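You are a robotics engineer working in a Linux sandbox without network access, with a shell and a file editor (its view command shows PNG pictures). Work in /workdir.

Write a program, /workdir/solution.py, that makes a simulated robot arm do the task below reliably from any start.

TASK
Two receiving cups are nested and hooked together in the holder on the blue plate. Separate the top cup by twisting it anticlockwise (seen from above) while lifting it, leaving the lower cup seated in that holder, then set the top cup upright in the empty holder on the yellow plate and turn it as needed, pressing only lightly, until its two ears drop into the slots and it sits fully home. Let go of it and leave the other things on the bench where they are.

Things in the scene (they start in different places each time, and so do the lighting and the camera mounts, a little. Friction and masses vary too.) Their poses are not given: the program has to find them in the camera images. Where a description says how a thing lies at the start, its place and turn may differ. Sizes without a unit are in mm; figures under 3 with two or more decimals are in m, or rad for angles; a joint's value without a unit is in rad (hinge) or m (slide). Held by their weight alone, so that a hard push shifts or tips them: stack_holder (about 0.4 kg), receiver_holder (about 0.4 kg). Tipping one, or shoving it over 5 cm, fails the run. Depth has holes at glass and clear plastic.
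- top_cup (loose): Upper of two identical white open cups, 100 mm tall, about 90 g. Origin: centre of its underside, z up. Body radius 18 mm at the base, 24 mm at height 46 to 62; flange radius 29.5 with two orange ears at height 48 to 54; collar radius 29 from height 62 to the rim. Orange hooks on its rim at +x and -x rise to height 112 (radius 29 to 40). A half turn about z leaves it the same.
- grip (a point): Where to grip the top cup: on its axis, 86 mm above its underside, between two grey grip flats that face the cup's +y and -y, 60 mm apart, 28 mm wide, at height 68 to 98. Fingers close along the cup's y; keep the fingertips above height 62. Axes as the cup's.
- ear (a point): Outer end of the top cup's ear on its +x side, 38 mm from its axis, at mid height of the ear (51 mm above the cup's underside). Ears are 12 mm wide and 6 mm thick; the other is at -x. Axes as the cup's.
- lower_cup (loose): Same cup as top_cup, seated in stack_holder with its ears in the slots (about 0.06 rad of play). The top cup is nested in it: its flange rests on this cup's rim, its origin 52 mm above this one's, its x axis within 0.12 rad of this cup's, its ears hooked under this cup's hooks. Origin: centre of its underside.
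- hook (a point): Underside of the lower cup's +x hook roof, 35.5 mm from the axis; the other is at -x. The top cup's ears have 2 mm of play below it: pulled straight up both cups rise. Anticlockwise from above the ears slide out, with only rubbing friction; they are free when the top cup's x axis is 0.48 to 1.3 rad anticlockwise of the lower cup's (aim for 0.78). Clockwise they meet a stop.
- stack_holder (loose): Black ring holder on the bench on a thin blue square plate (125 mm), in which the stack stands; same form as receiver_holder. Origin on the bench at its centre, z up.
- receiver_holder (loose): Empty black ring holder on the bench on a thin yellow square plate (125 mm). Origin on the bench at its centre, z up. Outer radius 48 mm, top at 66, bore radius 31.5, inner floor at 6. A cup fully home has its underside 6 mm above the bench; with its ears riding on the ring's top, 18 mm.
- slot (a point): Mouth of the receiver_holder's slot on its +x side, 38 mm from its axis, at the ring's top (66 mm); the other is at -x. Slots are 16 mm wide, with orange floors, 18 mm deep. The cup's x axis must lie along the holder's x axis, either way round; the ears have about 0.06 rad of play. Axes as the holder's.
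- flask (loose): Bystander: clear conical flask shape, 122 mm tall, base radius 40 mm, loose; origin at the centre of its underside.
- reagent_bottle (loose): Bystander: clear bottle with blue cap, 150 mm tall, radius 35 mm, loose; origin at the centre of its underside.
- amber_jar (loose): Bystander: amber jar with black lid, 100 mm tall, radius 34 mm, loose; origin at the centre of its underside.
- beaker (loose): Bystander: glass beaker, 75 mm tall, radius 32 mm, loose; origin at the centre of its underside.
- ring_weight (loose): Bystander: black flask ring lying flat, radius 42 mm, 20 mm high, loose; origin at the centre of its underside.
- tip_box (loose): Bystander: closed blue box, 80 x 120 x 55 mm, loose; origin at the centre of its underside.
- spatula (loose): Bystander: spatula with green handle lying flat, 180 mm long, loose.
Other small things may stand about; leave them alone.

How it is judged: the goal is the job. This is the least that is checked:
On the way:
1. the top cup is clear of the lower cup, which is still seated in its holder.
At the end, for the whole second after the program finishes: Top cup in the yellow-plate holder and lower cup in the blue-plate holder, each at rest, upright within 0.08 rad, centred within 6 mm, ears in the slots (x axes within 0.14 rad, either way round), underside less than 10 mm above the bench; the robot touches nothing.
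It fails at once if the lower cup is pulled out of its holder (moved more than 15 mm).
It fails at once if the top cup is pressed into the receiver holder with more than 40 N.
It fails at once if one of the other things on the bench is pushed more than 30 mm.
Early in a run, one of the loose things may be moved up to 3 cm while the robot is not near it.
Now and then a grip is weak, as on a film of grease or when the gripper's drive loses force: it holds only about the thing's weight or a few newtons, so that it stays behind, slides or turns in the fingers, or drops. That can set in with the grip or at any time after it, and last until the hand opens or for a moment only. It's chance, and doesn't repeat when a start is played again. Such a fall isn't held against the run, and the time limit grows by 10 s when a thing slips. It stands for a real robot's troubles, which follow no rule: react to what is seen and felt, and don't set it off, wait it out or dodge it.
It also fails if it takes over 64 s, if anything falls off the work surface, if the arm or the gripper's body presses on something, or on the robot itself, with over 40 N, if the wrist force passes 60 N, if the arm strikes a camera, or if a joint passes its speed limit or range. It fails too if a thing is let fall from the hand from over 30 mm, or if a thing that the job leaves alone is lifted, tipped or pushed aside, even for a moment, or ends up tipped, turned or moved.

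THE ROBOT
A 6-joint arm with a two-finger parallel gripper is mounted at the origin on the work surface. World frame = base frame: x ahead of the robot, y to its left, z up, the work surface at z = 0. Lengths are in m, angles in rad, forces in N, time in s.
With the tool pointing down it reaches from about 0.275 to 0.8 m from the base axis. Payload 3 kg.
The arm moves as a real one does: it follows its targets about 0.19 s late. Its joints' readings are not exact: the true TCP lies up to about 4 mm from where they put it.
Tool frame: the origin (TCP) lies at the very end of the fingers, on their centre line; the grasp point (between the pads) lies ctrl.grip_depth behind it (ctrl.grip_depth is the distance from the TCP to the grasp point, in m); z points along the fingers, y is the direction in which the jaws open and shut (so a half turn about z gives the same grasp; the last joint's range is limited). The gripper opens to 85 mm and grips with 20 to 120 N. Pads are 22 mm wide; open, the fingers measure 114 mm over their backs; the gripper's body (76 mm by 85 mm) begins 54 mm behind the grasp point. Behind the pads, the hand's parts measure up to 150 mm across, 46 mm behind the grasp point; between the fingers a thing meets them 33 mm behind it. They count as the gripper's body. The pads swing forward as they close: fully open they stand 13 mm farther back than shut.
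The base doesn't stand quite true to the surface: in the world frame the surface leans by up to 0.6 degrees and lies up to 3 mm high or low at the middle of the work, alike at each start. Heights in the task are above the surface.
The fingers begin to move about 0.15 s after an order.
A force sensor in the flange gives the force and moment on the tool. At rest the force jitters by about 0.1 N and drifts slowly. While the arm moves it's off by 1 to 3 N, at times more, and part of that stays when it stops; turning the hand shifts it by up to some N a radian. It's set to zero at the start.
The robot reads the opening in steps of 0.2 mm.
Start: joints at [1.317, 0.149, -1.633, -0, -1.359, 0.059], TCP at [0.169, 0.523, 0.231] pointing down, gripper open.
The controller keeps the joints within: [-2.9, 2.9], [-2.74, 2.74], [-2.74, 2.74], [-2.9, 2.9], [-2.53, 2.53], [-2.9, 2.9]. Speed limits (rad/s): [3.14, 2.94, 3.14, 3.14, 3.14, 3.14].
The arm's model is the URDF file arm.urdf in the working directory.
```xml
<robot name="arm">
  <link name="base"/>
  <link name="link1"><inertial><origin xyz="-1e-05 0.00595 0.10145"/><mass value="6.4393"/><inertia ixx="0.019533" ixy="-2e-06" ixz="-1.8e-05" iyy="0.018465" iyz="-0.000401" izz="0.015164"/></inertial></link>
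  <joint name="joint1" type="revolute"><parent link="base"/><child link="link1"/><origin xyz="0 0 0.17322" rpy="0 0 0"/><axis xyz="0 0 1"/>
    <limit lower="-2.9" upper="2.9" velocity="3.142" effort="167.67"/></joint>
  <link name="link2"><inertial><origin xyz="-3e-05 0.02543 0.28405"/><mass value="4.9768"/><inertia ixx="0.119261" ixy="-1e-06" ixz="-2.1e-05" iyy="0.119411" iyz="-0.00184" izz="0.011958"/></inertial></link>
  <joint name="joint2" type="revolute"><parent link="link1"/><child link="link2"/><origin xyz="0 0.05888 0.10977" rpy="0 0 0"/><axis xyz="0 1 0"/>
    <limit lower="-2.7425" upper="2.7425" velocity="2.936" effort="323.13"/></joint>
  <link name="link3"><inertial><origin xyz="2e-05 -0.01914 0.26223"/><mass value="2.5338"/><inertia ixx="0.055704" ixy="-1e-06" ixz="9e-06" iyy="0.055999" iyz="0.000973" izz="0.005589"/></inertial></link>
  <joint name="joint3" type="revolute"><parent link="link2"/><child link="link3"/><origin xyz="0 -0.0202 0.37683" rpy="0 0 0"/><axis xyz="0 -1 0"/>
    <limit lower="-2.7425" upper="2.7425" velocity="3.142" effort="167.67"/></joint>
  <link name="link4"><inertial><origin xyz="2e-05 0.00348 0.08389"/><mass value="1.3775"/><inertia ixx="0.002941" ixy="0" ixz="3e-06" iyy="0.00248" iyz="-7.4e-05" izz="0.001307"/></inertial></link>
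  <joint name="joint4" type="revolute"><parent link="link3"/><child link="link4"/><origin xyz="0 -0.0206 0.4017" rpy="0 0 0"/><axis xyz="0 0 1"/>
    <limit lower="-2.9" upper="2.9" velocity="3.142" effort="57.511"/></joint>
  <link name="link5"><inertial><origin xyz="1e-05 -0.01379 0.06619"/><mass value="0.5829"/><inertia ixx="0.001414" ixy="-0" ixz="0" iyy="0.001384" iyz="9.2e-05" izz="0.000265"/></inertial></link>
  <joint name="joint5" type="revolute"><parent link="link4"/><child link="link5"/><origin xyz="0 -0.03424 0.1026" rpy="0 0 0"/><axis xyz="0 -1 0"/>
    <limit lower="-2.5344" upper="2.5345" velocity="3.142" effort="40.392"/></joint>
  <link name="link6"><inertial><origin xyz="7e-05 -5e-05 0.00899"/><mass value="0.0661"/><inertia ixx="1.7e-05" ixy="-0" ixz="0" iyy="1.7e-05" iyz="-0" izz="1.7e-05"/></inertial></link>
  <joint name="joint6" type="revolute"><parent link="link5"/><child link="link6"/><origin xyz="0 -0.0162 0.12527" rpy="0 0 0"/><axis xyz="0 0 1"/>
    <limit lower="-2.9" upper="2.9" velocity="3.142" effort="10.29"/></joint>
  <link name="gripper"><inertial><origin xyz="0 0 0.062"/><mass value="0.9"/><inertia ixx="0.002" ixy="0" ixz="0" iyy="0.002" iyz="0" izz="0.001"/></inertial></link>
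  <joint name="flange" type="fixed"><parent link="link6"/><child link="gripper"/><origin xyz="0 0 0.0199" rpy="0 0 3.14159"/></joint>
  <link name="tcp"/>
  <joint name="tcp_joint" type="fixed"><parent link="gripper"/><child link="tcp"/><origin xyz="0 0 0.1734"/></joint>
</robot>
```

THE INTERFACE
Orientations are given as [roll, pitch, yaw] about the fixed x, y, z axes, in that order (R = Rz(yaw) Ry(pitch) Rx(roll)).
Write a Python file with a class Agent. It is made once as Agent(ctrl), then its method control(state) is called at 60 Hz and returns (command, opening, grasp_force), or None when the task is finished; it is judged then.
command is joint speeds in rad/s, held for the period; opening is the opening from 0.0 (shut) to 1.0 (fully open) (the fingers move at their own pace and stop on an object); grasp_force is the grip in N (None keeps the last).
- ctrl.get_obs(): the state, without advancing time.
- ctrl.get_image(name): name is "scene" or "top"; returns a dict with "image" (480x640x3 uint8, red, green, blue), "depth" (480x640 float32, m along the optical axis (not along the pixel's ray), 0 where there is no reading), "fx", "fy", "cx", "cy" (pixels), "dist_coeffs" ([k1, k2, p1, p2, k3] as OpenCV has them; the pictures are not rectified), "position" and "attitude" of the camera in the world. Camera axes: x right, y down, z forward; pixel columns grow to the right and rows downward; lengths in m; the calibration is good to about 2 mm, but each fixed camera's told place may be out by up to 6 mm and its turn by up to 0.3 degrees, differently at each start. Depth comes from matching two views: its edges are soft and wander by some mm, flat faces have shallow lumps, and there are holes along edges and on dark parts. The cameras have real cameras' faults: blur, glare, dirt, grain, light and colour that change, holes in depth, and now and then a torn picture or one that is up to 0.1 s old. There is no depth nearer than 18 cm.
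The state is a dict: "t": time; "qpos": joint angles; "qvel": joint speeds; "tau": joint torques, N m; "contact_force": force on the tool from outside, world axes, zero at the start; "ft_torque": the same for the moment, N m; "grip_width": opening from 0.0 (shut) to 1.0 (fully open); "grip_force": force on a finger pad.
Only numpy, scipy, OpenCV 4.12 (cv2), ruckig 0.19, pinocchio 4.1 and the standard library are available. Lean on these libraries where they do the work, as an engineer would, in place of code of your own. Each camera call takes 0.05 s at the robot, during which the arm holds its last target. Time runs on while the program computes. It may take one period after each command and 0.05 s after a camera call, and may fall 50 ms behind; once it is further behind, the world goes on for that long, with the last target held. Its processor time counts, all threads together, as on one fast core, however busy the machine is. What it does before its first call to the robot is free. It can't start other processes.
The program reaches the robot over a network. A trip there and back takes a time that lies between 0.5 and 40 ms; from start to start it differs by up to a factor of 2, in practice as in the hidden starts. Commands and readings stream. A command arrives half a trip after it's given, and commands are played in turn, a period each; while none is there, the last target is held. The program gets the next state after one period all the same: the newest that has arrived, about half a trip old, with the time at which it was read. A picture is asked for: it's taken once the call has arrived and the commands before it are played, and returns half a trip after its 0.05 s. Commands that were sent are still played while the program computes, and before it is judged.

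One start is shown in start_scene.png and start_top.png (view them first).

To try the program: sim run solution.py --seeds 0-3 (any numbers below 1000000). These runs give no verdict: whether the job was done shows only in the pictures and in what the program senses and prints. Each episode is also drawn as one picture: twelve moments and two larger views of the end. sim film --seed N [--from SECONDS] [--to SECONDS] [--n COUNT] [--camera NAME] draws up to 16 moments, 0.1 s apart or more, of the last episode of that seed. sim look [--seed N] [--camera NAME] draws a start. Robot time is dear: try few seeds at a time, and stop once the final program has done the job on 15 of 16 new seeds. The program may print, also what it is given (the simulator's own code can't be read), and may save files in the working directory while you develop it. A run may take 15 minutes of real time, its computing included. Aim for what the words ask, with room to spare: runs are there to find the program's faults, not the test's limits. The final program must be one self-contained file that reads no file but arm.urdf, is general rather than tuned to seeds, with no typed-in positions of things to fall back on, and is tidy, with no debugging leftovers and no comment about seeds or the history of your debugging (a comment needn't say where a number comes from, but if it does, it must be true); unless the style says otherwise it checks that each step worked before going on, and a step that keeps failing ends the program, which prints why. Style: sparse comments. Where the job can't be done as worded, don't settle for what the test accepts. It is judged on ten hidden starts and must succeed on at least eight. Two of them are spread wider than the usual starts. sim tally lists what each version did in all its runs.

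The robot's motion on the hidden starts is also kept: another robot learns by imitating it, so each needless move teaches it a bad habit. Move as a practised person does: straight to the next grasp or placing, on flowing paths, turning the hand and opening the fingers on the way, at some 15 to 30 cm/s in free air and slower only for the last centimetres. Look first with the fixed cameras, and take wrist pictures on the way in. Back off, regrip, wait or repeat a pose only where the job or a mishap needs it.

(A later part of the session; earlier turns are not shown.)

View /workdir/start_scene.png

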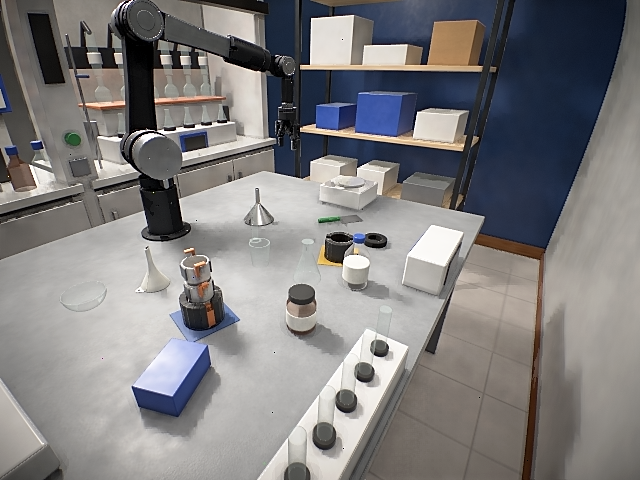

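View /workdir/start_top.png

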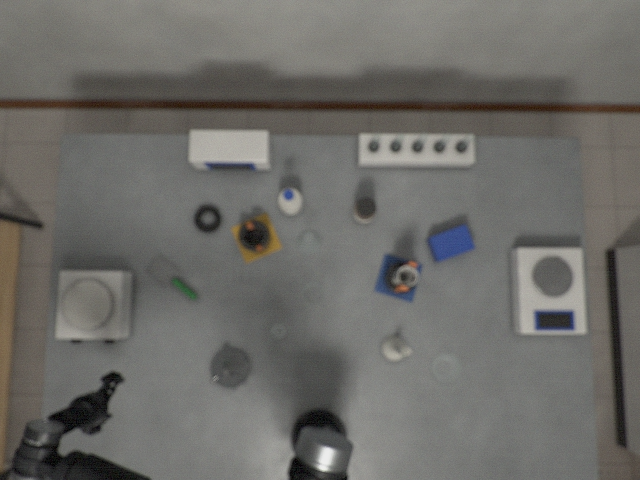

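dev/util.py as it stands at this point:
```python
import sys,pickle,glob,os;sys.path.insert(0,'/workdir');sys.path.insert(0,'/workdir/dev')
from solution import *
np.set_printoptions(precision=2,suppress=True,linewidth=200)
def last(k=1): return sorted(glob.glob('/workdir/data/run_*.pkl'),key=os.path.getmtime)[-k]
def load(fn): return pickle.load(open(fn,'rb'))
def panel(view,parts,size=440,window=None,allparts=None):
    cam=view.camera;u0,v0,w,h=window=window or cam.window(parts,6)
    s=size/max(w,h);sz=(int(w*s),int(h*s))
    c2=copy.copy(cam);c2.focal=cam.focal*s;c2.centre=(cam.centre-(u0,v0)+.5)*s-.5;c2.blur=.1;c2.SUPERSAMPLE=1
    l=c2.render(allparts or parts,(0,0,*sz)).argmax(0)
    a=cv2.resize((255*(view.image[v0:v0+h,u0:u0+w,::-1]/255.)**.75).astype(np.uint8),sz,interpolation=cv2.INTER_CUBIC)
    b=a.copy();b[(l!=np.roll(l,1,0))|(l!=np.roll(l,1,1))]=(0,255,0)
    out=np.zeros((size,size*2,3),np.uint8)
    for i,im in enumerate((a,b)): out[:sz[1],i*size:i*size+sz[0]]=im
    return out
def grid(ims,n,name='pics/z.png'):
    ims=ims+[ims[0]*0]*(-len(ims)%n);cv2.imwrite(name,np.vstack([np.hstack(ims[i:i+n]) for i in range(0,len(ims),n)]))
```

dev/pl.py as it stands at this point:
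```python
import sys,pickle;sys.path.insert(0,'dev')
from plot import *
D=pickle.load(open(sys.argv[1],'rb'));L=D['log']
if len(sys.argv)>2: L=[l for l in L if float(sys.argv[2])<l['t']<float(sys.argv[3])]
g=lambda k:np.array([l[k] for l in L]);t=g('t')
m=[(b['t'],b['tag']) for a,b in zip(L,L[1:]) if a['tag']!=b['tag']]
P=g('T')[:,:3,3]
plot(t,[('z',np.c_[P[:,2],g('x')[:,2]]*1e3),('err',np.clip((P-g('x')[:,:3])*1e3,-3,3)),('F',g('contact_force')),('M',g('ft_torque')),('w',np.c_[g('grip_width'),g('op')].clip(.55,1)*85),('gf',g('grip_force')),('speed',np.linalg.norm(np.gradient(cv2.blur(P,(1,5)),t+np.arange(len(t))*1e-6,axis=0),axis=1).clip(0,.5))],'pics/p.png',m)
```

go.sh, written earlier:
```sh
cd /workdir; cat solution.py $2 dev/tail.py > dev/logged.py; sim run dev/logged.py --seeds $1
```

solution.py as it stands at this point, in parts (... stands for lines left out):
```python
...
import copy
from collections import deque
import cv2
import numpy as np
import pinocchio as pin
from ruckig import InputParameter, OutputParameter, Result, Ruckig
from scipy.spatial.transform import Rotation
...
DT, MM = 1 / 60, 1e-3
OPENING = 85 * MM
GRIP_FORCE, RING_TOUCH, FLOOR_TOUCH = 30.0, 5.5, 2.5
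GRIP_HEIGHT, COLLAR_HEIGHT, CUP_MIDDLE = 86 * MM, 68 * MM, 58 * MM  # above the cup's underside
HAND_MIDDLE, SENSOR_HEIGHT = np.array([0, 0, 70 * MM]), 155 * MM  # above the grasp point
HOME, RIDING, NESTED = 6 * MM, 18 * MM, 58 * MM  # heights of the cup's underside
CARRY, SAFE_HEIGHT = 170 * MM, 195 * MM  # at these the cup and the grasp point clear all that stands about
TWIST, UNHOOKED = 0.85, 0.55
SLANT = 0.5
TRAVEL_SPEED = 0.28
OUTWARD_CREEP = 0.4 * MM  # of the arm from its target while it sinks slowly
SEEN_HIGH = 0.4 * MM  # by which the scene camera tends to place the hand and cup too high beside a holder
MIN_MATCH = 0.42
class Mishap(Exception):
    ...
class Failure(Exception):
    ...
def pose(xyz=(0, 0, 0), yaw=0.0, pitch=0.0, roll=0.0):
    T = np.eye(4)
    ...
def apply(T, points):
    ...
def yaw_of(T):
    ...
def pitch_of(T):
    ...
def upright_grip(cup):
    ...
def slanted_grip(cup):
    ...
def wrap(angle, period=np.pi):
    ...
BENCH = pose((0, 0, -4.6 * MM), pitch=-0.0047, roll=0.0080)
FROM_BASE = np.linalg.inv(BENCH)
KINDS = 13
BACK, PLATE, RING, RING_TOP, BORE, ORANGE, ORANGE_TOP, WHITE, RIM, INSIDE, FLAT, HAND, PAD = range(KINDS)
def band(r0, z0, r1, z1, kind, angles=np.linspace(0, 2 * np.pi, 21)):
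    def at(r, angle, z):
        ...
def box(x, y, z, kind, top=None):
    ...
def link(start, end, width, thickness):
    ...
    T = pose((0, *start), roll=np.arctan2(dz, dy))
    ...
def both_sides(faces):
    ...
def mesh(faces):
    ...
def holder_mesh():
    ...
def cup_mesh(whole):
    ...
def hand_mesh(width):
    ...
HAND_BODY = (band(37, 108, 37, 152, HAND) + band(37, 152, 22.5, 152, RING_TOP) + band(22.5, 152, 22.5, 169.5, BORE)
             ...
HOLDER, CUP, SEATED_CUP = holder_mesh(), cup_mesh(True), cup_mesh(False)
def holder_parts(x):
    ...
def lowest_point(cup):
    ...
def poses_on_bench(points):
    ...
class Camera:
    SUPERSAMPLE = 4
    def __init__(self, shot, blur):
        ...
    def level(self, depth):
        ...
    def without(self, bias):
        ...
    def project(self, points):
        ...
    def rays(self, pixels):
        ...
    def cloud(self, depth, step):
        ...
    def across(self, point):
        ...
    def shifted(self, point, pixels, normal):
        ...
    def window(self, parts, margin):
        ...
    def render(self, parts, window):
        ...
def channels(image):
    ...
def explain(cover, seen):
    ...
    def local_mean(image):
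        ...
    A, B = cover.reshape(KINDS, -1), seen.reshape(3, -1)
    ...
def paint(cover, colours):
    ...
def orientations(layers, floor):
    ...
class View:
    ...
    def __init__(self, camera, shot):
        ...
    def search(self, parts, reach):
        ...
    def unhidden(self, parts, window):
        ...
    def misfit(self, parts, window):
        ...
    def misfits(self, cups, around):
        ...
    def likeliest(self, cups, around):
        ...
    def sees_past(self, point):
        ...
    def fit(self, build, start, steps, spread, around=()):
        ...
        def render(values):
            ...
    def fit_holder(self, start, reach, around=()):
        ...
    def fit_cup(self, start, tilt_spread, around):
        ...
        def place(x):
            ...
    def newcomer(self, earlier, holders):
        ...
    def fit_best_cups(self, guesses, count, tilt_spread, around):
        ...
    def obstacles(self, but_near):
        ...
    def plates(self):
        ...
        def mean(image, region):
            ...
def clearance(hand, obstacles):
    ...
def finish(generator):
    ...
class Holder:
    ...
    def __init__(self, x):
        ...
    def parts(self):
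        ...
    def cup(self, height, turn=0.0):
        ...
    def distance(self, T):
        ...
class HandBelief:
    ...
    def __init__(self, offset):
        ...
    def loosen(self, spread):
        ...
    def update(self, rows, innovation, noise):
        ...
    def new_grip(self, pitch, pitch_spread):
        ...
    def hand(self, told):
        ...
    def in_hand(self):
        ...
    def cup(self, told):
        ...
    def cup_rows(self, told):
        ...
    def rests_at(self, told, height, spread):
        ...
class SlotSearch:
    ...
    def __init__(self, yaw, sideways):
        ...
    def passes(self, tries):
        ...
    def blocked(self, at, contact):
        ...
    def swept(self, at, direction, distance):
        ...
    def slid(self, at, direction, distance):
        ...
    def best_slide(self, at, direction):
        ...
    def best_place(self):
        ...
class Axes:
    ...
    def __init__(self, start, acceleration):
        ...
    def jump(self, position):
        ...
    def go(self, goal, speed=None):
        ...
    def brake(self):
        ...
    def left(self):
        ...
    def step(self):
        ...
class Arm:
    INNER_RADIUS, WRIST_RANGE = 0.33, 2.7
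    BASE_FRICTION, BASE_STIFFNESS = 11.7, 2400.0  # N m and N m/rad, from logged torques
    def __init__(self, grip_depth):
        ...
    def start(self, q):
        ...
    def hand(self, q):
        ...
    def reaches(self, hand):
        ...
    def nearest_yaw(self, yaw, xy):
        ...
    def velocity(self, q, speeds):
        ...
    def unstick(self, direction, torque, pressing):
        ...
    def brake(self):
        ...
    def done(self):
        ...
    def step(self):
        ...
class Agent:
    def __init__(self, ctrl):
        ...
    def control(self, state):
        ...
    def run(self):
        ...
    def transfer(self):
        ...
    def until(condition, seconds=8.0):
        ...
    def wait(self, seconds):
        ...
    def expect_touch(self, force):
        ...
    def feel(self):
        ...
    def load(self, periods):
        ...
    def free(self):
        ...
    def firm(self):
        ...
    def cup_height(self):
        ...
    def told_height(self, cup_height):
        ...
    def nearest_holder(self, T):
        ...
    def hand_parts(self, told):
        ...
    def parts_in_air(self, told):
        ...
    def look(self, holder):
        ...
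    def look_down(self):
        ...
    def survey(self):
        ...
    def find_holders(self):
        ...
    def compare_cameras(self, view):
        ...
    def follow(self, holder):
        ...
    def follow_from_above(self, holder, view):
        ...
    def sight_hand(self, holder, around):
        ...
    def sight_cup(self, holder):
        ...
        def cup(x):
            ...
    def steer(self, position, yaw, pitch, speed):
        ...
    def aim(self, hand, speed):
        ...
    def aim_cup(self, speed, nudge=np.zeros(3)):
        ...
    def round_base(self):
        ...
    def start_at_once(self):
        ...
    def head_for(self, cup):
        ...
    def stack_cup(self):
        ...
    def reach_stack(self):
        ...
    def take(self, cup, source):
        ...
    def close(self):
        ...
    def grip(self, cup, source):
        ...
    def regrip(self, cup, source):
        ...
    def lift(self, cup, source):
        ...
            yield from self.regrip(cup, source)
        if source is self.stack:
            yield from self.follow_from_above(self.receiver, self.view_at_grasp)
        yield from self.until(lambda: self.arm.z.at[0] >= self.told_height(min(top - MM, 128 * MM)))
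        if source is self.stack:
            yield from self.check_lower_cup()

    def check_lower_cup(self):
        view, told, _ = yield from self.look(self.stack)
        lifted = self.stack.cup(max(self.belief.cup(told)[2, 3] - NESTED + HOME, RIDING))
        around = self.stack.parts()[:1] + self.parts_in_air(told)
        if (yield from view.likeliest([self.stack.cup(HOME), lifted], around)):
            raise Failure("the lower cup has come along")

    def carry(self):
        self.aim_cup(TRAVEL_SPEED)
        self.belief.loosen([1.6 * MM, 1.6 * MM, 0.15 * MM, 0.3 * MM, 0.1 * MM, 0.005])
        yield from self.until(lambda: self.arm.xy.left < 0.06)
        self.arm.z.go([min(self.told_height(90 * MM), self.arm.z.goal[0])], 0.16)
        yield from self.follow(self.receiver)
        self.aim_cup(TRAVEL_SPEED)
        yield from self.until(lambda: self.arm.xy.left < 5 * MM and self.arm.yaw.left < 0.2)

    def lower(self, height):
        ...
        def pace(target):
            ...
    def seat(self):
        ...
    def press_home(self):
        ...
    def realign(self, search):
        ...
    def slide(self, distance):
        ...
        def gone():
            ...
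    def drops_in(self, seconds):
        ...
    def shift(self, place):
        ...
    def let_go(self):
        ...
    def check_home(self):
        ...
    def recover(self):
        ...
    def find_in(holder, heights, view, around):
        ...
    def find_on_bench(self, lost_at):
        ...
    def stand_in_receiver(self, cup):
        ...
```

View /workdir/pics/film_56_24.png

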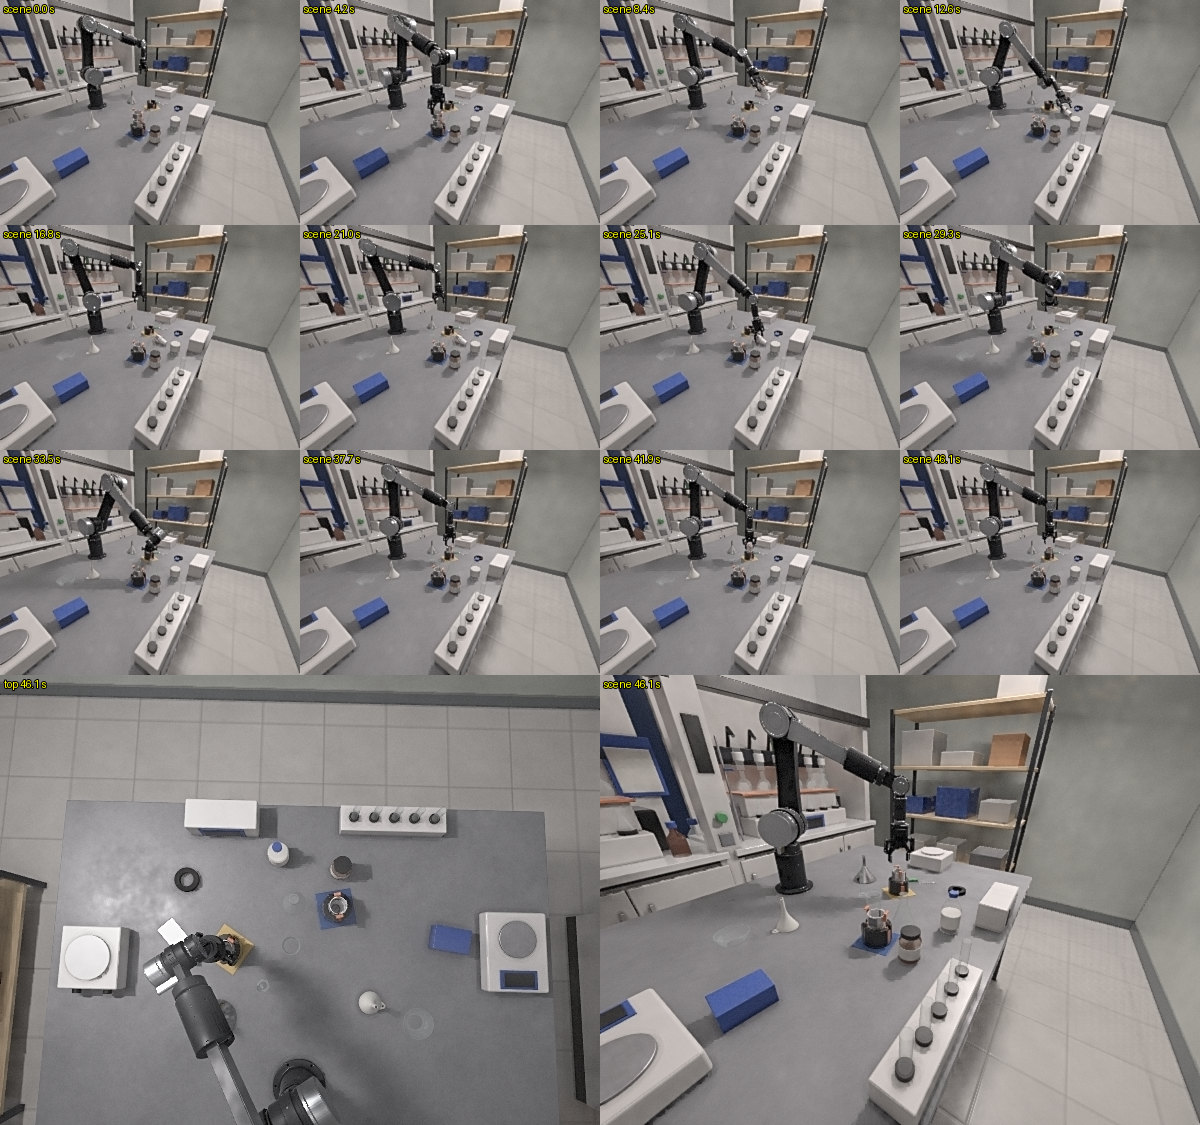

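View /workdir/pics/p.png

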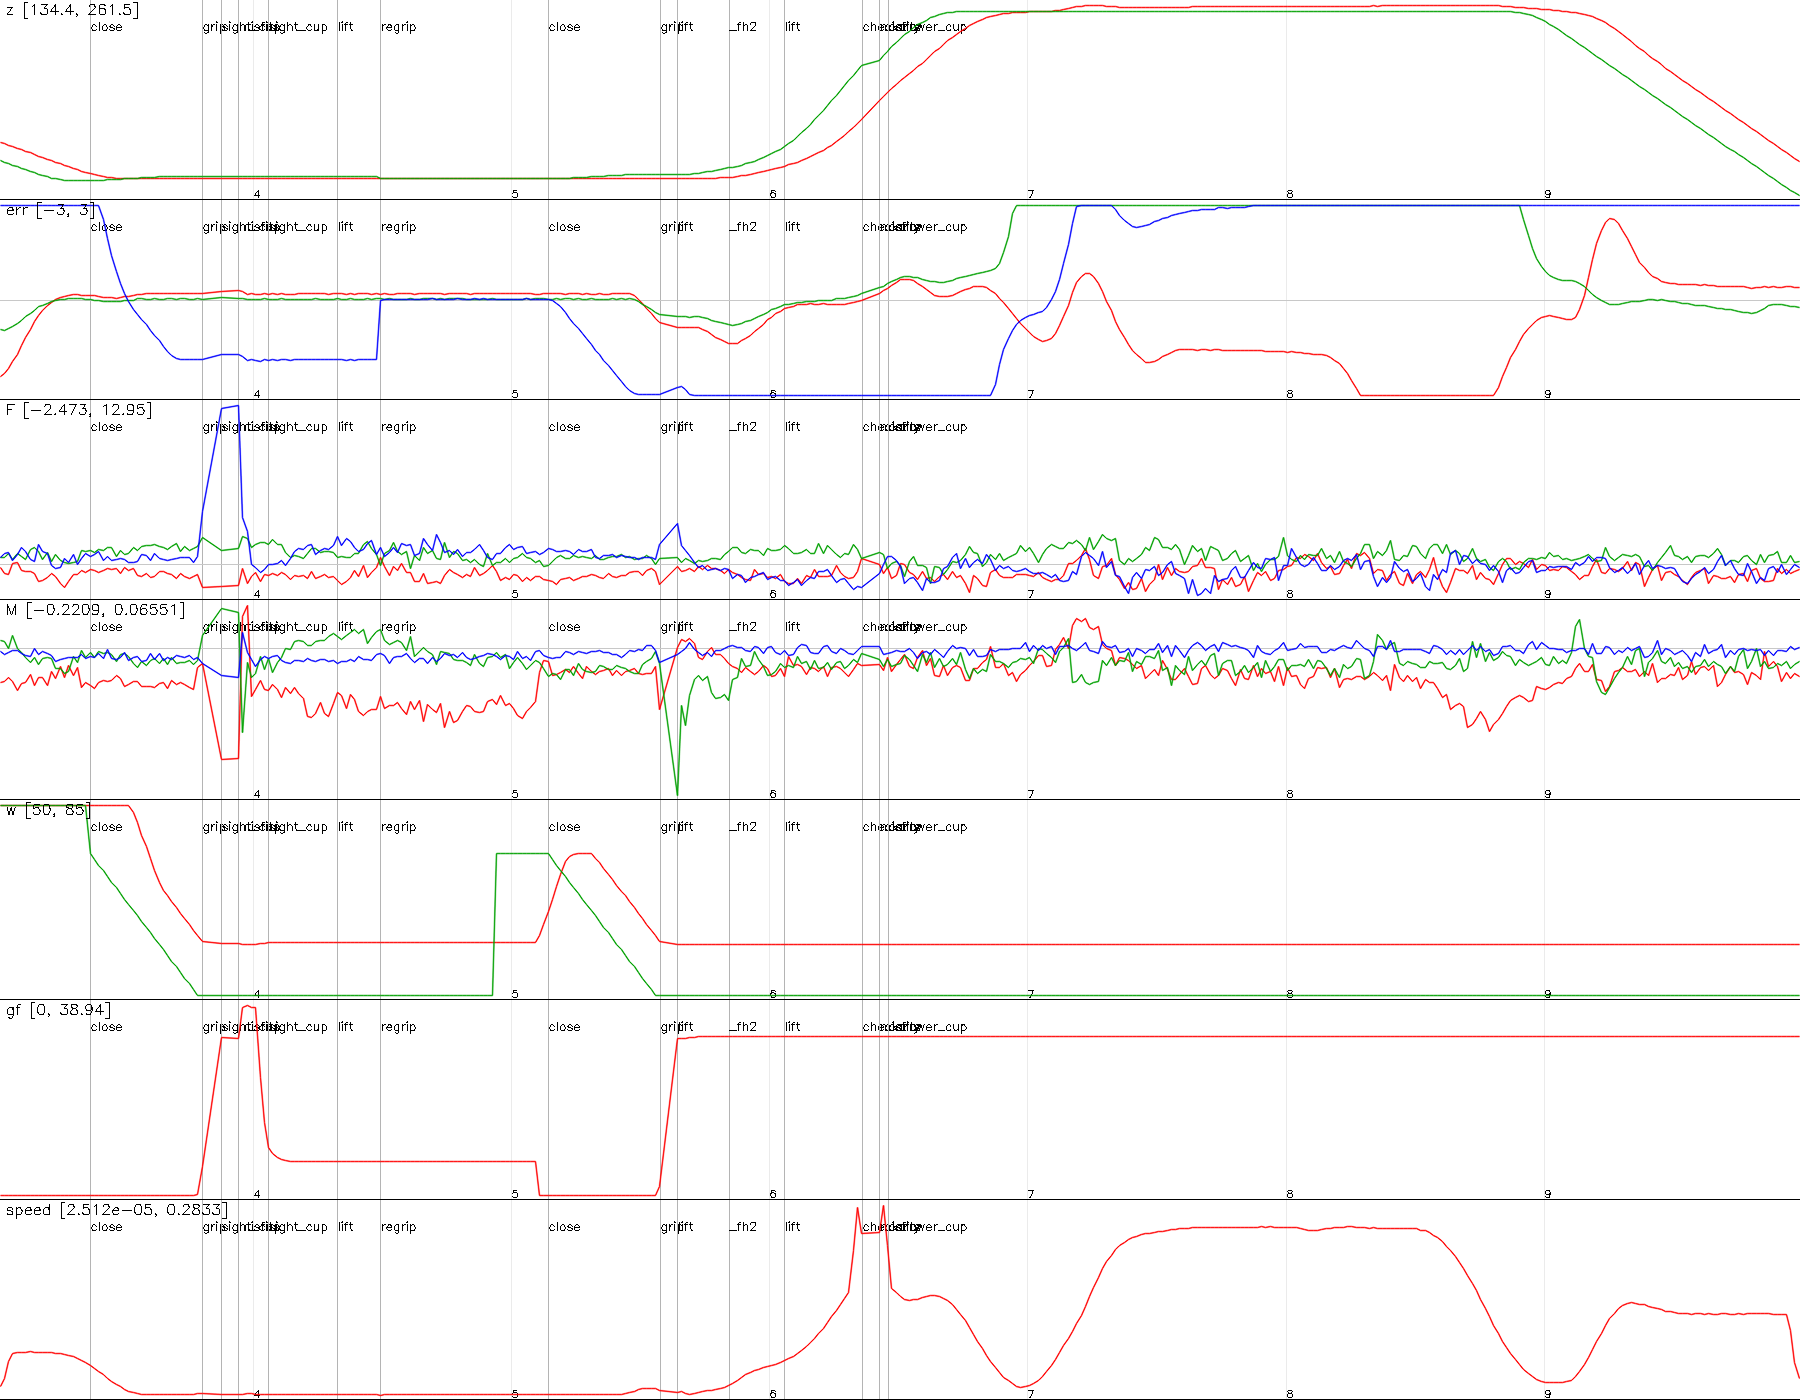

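```bash
cd /workdir && python3 - <<'E'
s=open('solution.py').read()
old=s[s.index("    def check_lower_cup(self):"):s.index("    def carry(self):")]
new='''    def check_lower_cup(self):
        for _ in range(2):
            view, told, _ = yield from self.look(self.stack)
            lifted = self.stack.cup(max(self.belief.cup(told)[2, 3] - NESTED + HOME, RIDING))
            around = self.stack.parts()[:1] + self.parts_in_air(told)
            if not (yield from view.likeliest([self.stack.cup(HOME), lifted], around)):
                return
            yield from self.wait(0.4)
        raise Failure("the lower cup has come along")

'''
s=s.replace(old,new)
open('solution.py','w').write(s)
E
cat > dev/td.py <<'E'


_P=Agent
class Agent(_P):
    # staged greasy slip: fingers are held just off the cup, unknown to the program, while the hand rises by SLIP
    z0=None;over=False;mask=0
    def lift(self,cup,source):
        if self.z0 is None: self.z0=self.told[2,3]
        yield from super().lift(cup,source)
    def control(self,st):
        if self.mask>0:
            st=dict(st,grip_force=31.,grip_width=59.4/85);self.mask-=1
        r=super().control(st)
        if r and self.z0 is not None and not self.over and self.holding:
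            if self.arm.z.at[0]-self.z0>SLIP: self.over=True
            elif self.arm.z.at[0]-self.z0>0.003: r=(r[0],62/85,r[2]);self.mask=16
        return r
    def sight_cup(self,h):
        r=yield from super().sight_cup(h)
        print('  belief',(self.belief.mean*1e3).round(1));return r
    def recover(self):
        c,h=yield from super().recover()
        print('  found',c[:3,3].round(4),'yaw %.2f'%yaw_of(c),'z axis',c[:3,2].round(2),None if h is None else h.x.round(3))
        return c,h
E
(cat dev/td.py; echo "SLIP=0.045") > dev/td0.py; (cat dev/td.py; echo "SLIP=0.014") > dev/td1.py
export OMP_NUM_THREADS=1 OPENBLAS_NUM_THREADS=1
bash dev/go.sh 26 dev/td0.py; bash dev/go.sh 27 dev/td1.py
```

```text
seed 26: ran (21.51 s, 0.06 s of it while the program computed)
  peaks (forces smoothed over 0.04 s; joint_speed as a share of its limit): {'wrist_N': 10.5, 'joint_speed': 0.4}
  printed:
      belief [-7.  -4.4 -0.8 -0.3 -0.5  0.4]
    At 5.4 s: the cup has slipped from the fingers.
      found [0.5331 0.2735 0.0582] yaw 0.98 z axis [ 0.   -0.01  1.  ] [0.532 0.277 0.259 0.325]
      belief [-6.2 -5.9 -1.   0.8 -1.  -9.3]
      belief [-6.7 -4.4 -1.   0.9 -1.  -7.5]
      touch t 15.29 cup z 17.5 [ 0.5175 -0.1792  0.1056]
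      belief [-7.2 -3.9 -0.9  1.1 -1.1 -5. ]
       t 15.88 blocked [-0.2  0.3 -0.3] [-13.1  10.1] -> None
       t 15.88 best_slide [-0.2  0.3 -0.3] [327.2 944.9] -> 0.0
       t 15.88 best_place -> [ 1.7 -1.5  1.7]
      touch t 19.16 cup z 6.3 [ 0.5194 -0.1811  0.0943]
    The top cup is home in the receiver.
      /workdir/data/run_221322088545.pkl stack [0.532 0.277 0.259 0.325] recv [ 0.512 -0.184 -0.468] bias [ 9.6 -2.2] [12.1  0.6] match 0.87 1.04 cpu>16ms 1
seed 26 drawn, picture: /workdir/pics/film_58_26.png
1 run
seed 27: ran (39.54 s, 0.17 s of it while the program computed)
  peaks (forces smoothed over 0.04 s; joint_speed as a share of its limit): {'wrist_N': 17.03, 'joint_speed': 0.4}
  printed:
      belief [-0.4  2.1 -0.2  1.  -1.1 -0.1]
      belief [ 0.1  1.1 -0.1  0.9 -1.2  0.2]
      touch t 11.08 cup z 17.6 [0.5695 0.2794 0.105 ]
      belief [ 0.4  0.4 -0.1  0.7 -1.3 -0.4]
       t 11.67 blocked [ 0.2 -0.6  0. ] [  9.2 -19.4] -> None
       t 11.67 best_slide [ 0.2 -0.6  0. ] [-440.5  897.8] -> 3.6
       t 12.70 slid [ 0.2 -0.6  0. ] [-440.5  897.8] 4.3 -> None
      belief [ 0.5  0.3 -0.2  0.5 -1.2 -0.5]
       t 13.50 blocked [-1.1  1.2  0.8] [16.4  9.1] -> None
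       t 13.50 best_slide [-1.1  1.2  0.8] [-446.6  894.7] -> -6.0
       t 14.52 slid [-1.1  1.2  0.8] [-446.6  894.7] -6.4 -> None
      belief [ 0.5  0.2 -0.1  0.3 -1.2 -1. ]
       t 15.32 blocked [ 1.7 -4.6 -3.2] [ -1.7 -15.4] -> None
       t 15.32 best_slide [ 1.7 -4.6 -3.2] [-437.6  899.2] -> 0.0
       t 15.32 best_place -> [-3.1  0.5  2.4]
      touch t 17.40 cup z 17.3 [0.5655 0.2835 0.1046]
      belief [ 0.7  0.1 -0.1  0.3 -1.2 -0.3]
       t 18.20 blocked [-3.3  1.2  2.8] [ 12.3 -21.6] -> None
       t 18.20 best_slide [-3.3  1.2  2.8] [-448.1  894. ] -> 0.0
       t 18.20 best_place -> [-3.3  6.6  5.1]
      touch t 20.27 cup z 18.8 [0.5656 0.2893 0.1061]
      belief [ 0.7  0.1 -0.2  0.3 -1.2 -0.1]
       t 21.07 blocked [-1.1  8.7  5.5] [ 8.  22.7] -> None
       t 21.07 best_slide [-1.1  8.7  5.5] [-455.3  890.3] -> 0.0
       t 21.07 best_place -> [-3.3  6.5  5. ]
      touch t 23.33 cup z 18.7 [0.564  0.2862 0.106 ]
      belief [ 0.6  0.3 -0.2  0.3 -1.2  0.5]
       t 24.13 blocked [-2.7  5.7  3.7] [-1.9 12.3] -> None
       t 24.13 best_slide [-2.7  5.7  3.7] [-452.5  891.8] -> 0.0
       t 24.13 best_place -> [1.  2.9 4.5]
      touch t 26.47 cup z 18.3 [0.5682 0.2829 0.1057]
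      belief [ 0.7  0.2 -0.2  0.3 -1.3  0.1]
       t 27.27 blocked [1.6 2.4 4.1] [13.6  4.7] -> None
       t 27.27 best_slide [1.6 2.4 4.1] [-445.7  895.2] -> 0.0
       t 27.27 best_place -> [-4.   3.5  6.9]
      touch t 29.56 cup z 18.2 [0.5627 0.2847 0.1057]
      belief [ 0.7  0.2 -0.2  0.2 -1.3  1.7]
       t 30.36 blocked [-4.   4.3  7.5] [-23.1  20.5] -> None
       t 30.36 best_slide [-4.   4.3  7.5] [-451.4  892.3] -> 0.0
       t 30.36 best_place -> [-1.   3.6 18.2]
      touch t 32.76 cup z 17.7 [0.5664 0.2838 0.1052]
      belief [ 0.7  0.1 -0.2  0.2 -1.3  2.8]
       t 33.56 blocked [-0.1  3.1 17.6] [-29.    0.1] -> None
       t 33.56 best_slide [-0.1  3.1 17.6] [-447.7  894.2] -> 0.0
       t 33.56 best_place -> [ 2.5 -0.4  1.8]
      touch t 35.88 cup z 18.0 [0.5696 0.2799 0.1055]
      belief [ 0.8  0.  -0.2  0.1 -1.3  2.6]
       t 36.67 blocked [ 3.2 -0.8  1.7] [12.7 -1.8] -> None
       t 36.67 best_slide [ 3.2 -0.8  1.7] [-440.7  897.7] -> 0.0
       t 36.67 best_place -> [-2.2 -1.6  7.6]
    Stopped: the ears don't find the slots.
      /workdir/data/run_221382869657.pkl stack [ 0.672 -0.103 -0.208 -0.133] recv [ 0.568  0.281 -0.419] bias [-1.2 -2.3] [-0.9 -1.6] match 0.65 1.01 cpu>16ms 2
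seed 27 drawn, picture: /workdir/pics/film_59_27.png
1 run
```

```bash
cd /workdir && export OMP_NUM_THREADS=1 OPENBLAS_NUM_THREADS=1; cat > dev/o3.py <<'E'
import sys;sys.path.insert(0,'dev')
from util import *
D=load('data/run_221382869657.pkl');S=D['shots'];L=D['log']
print([(i,s['name'],s['tag'],round(s['t'],1)) for i,s in enumerate(S)])
cam=Camera(S[0],1.6);sc=Camera(S[1],.68).without(np.array([-.9e-3,-1.6e-3]))
x=np.array([.568,.281,-.419]);ims=[]
tops=[s for s in S if s['name']=='top']
for s in tops[:2]: ims.append(panel(View(cam,s),holder_parts(x),440))
sel=[s for s in S if s['name']=='scene']
for s in [sel[1]]+sel[5:10]+sel[-1:]:
    l=min(L,key=lambda l:abs(l['t']-s['t']-.9));b=HandBelief([0,0]);b.mean=l['mean']
    parts=holder_parts(x)+([(CUP,b.cup(s['T']))] if s['t']>8.5 else [])
    ims.append(panel(View(sc,s),parts,440,allparts=parts+[(hand_mesh(s['w']*.085),b.hand(s['T']))]))
grid(ims[:8],2)
E
python3 dev/o3.py; python3 dev/pl.py data/run_221382869657.pkl 4 22
```

View /workdir/pics/z.png

View /workdir/pics/p.png

```text
[(0, 'top', '', 0.0), (1, 'scene', '', 0.0), (2, 'scene', 'reach_stack', 3.0), (3, 'scene', 'take', 3.9), (4, 'top', 'close', 5.1), (5, 'scene', 'grip', 5.1), (6, 'scene', 'lift', 6.5), (7, 'scene', 'carry', 8.1), (8, 'scene', 'seat', 9.5), (9, 'scene', 'drops_in', 11.2), (10, 'scene', 'drops_in', 12.8), (11, 'scene', 'drops_in', 14.6), (12, 'scene', 'drops_in', 17.5), (13, 'scene', 'drops_in', 20.4), (14, 'scene', 'drops_in', 23.4), (15, 'scene', 'drops_in', 26.6), (16, 'scene', 'drops_in', 29.7), (17, 'scene', 'drops_in', 32.9), (18, 'scene', 'drops_in', 36.0)]
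```

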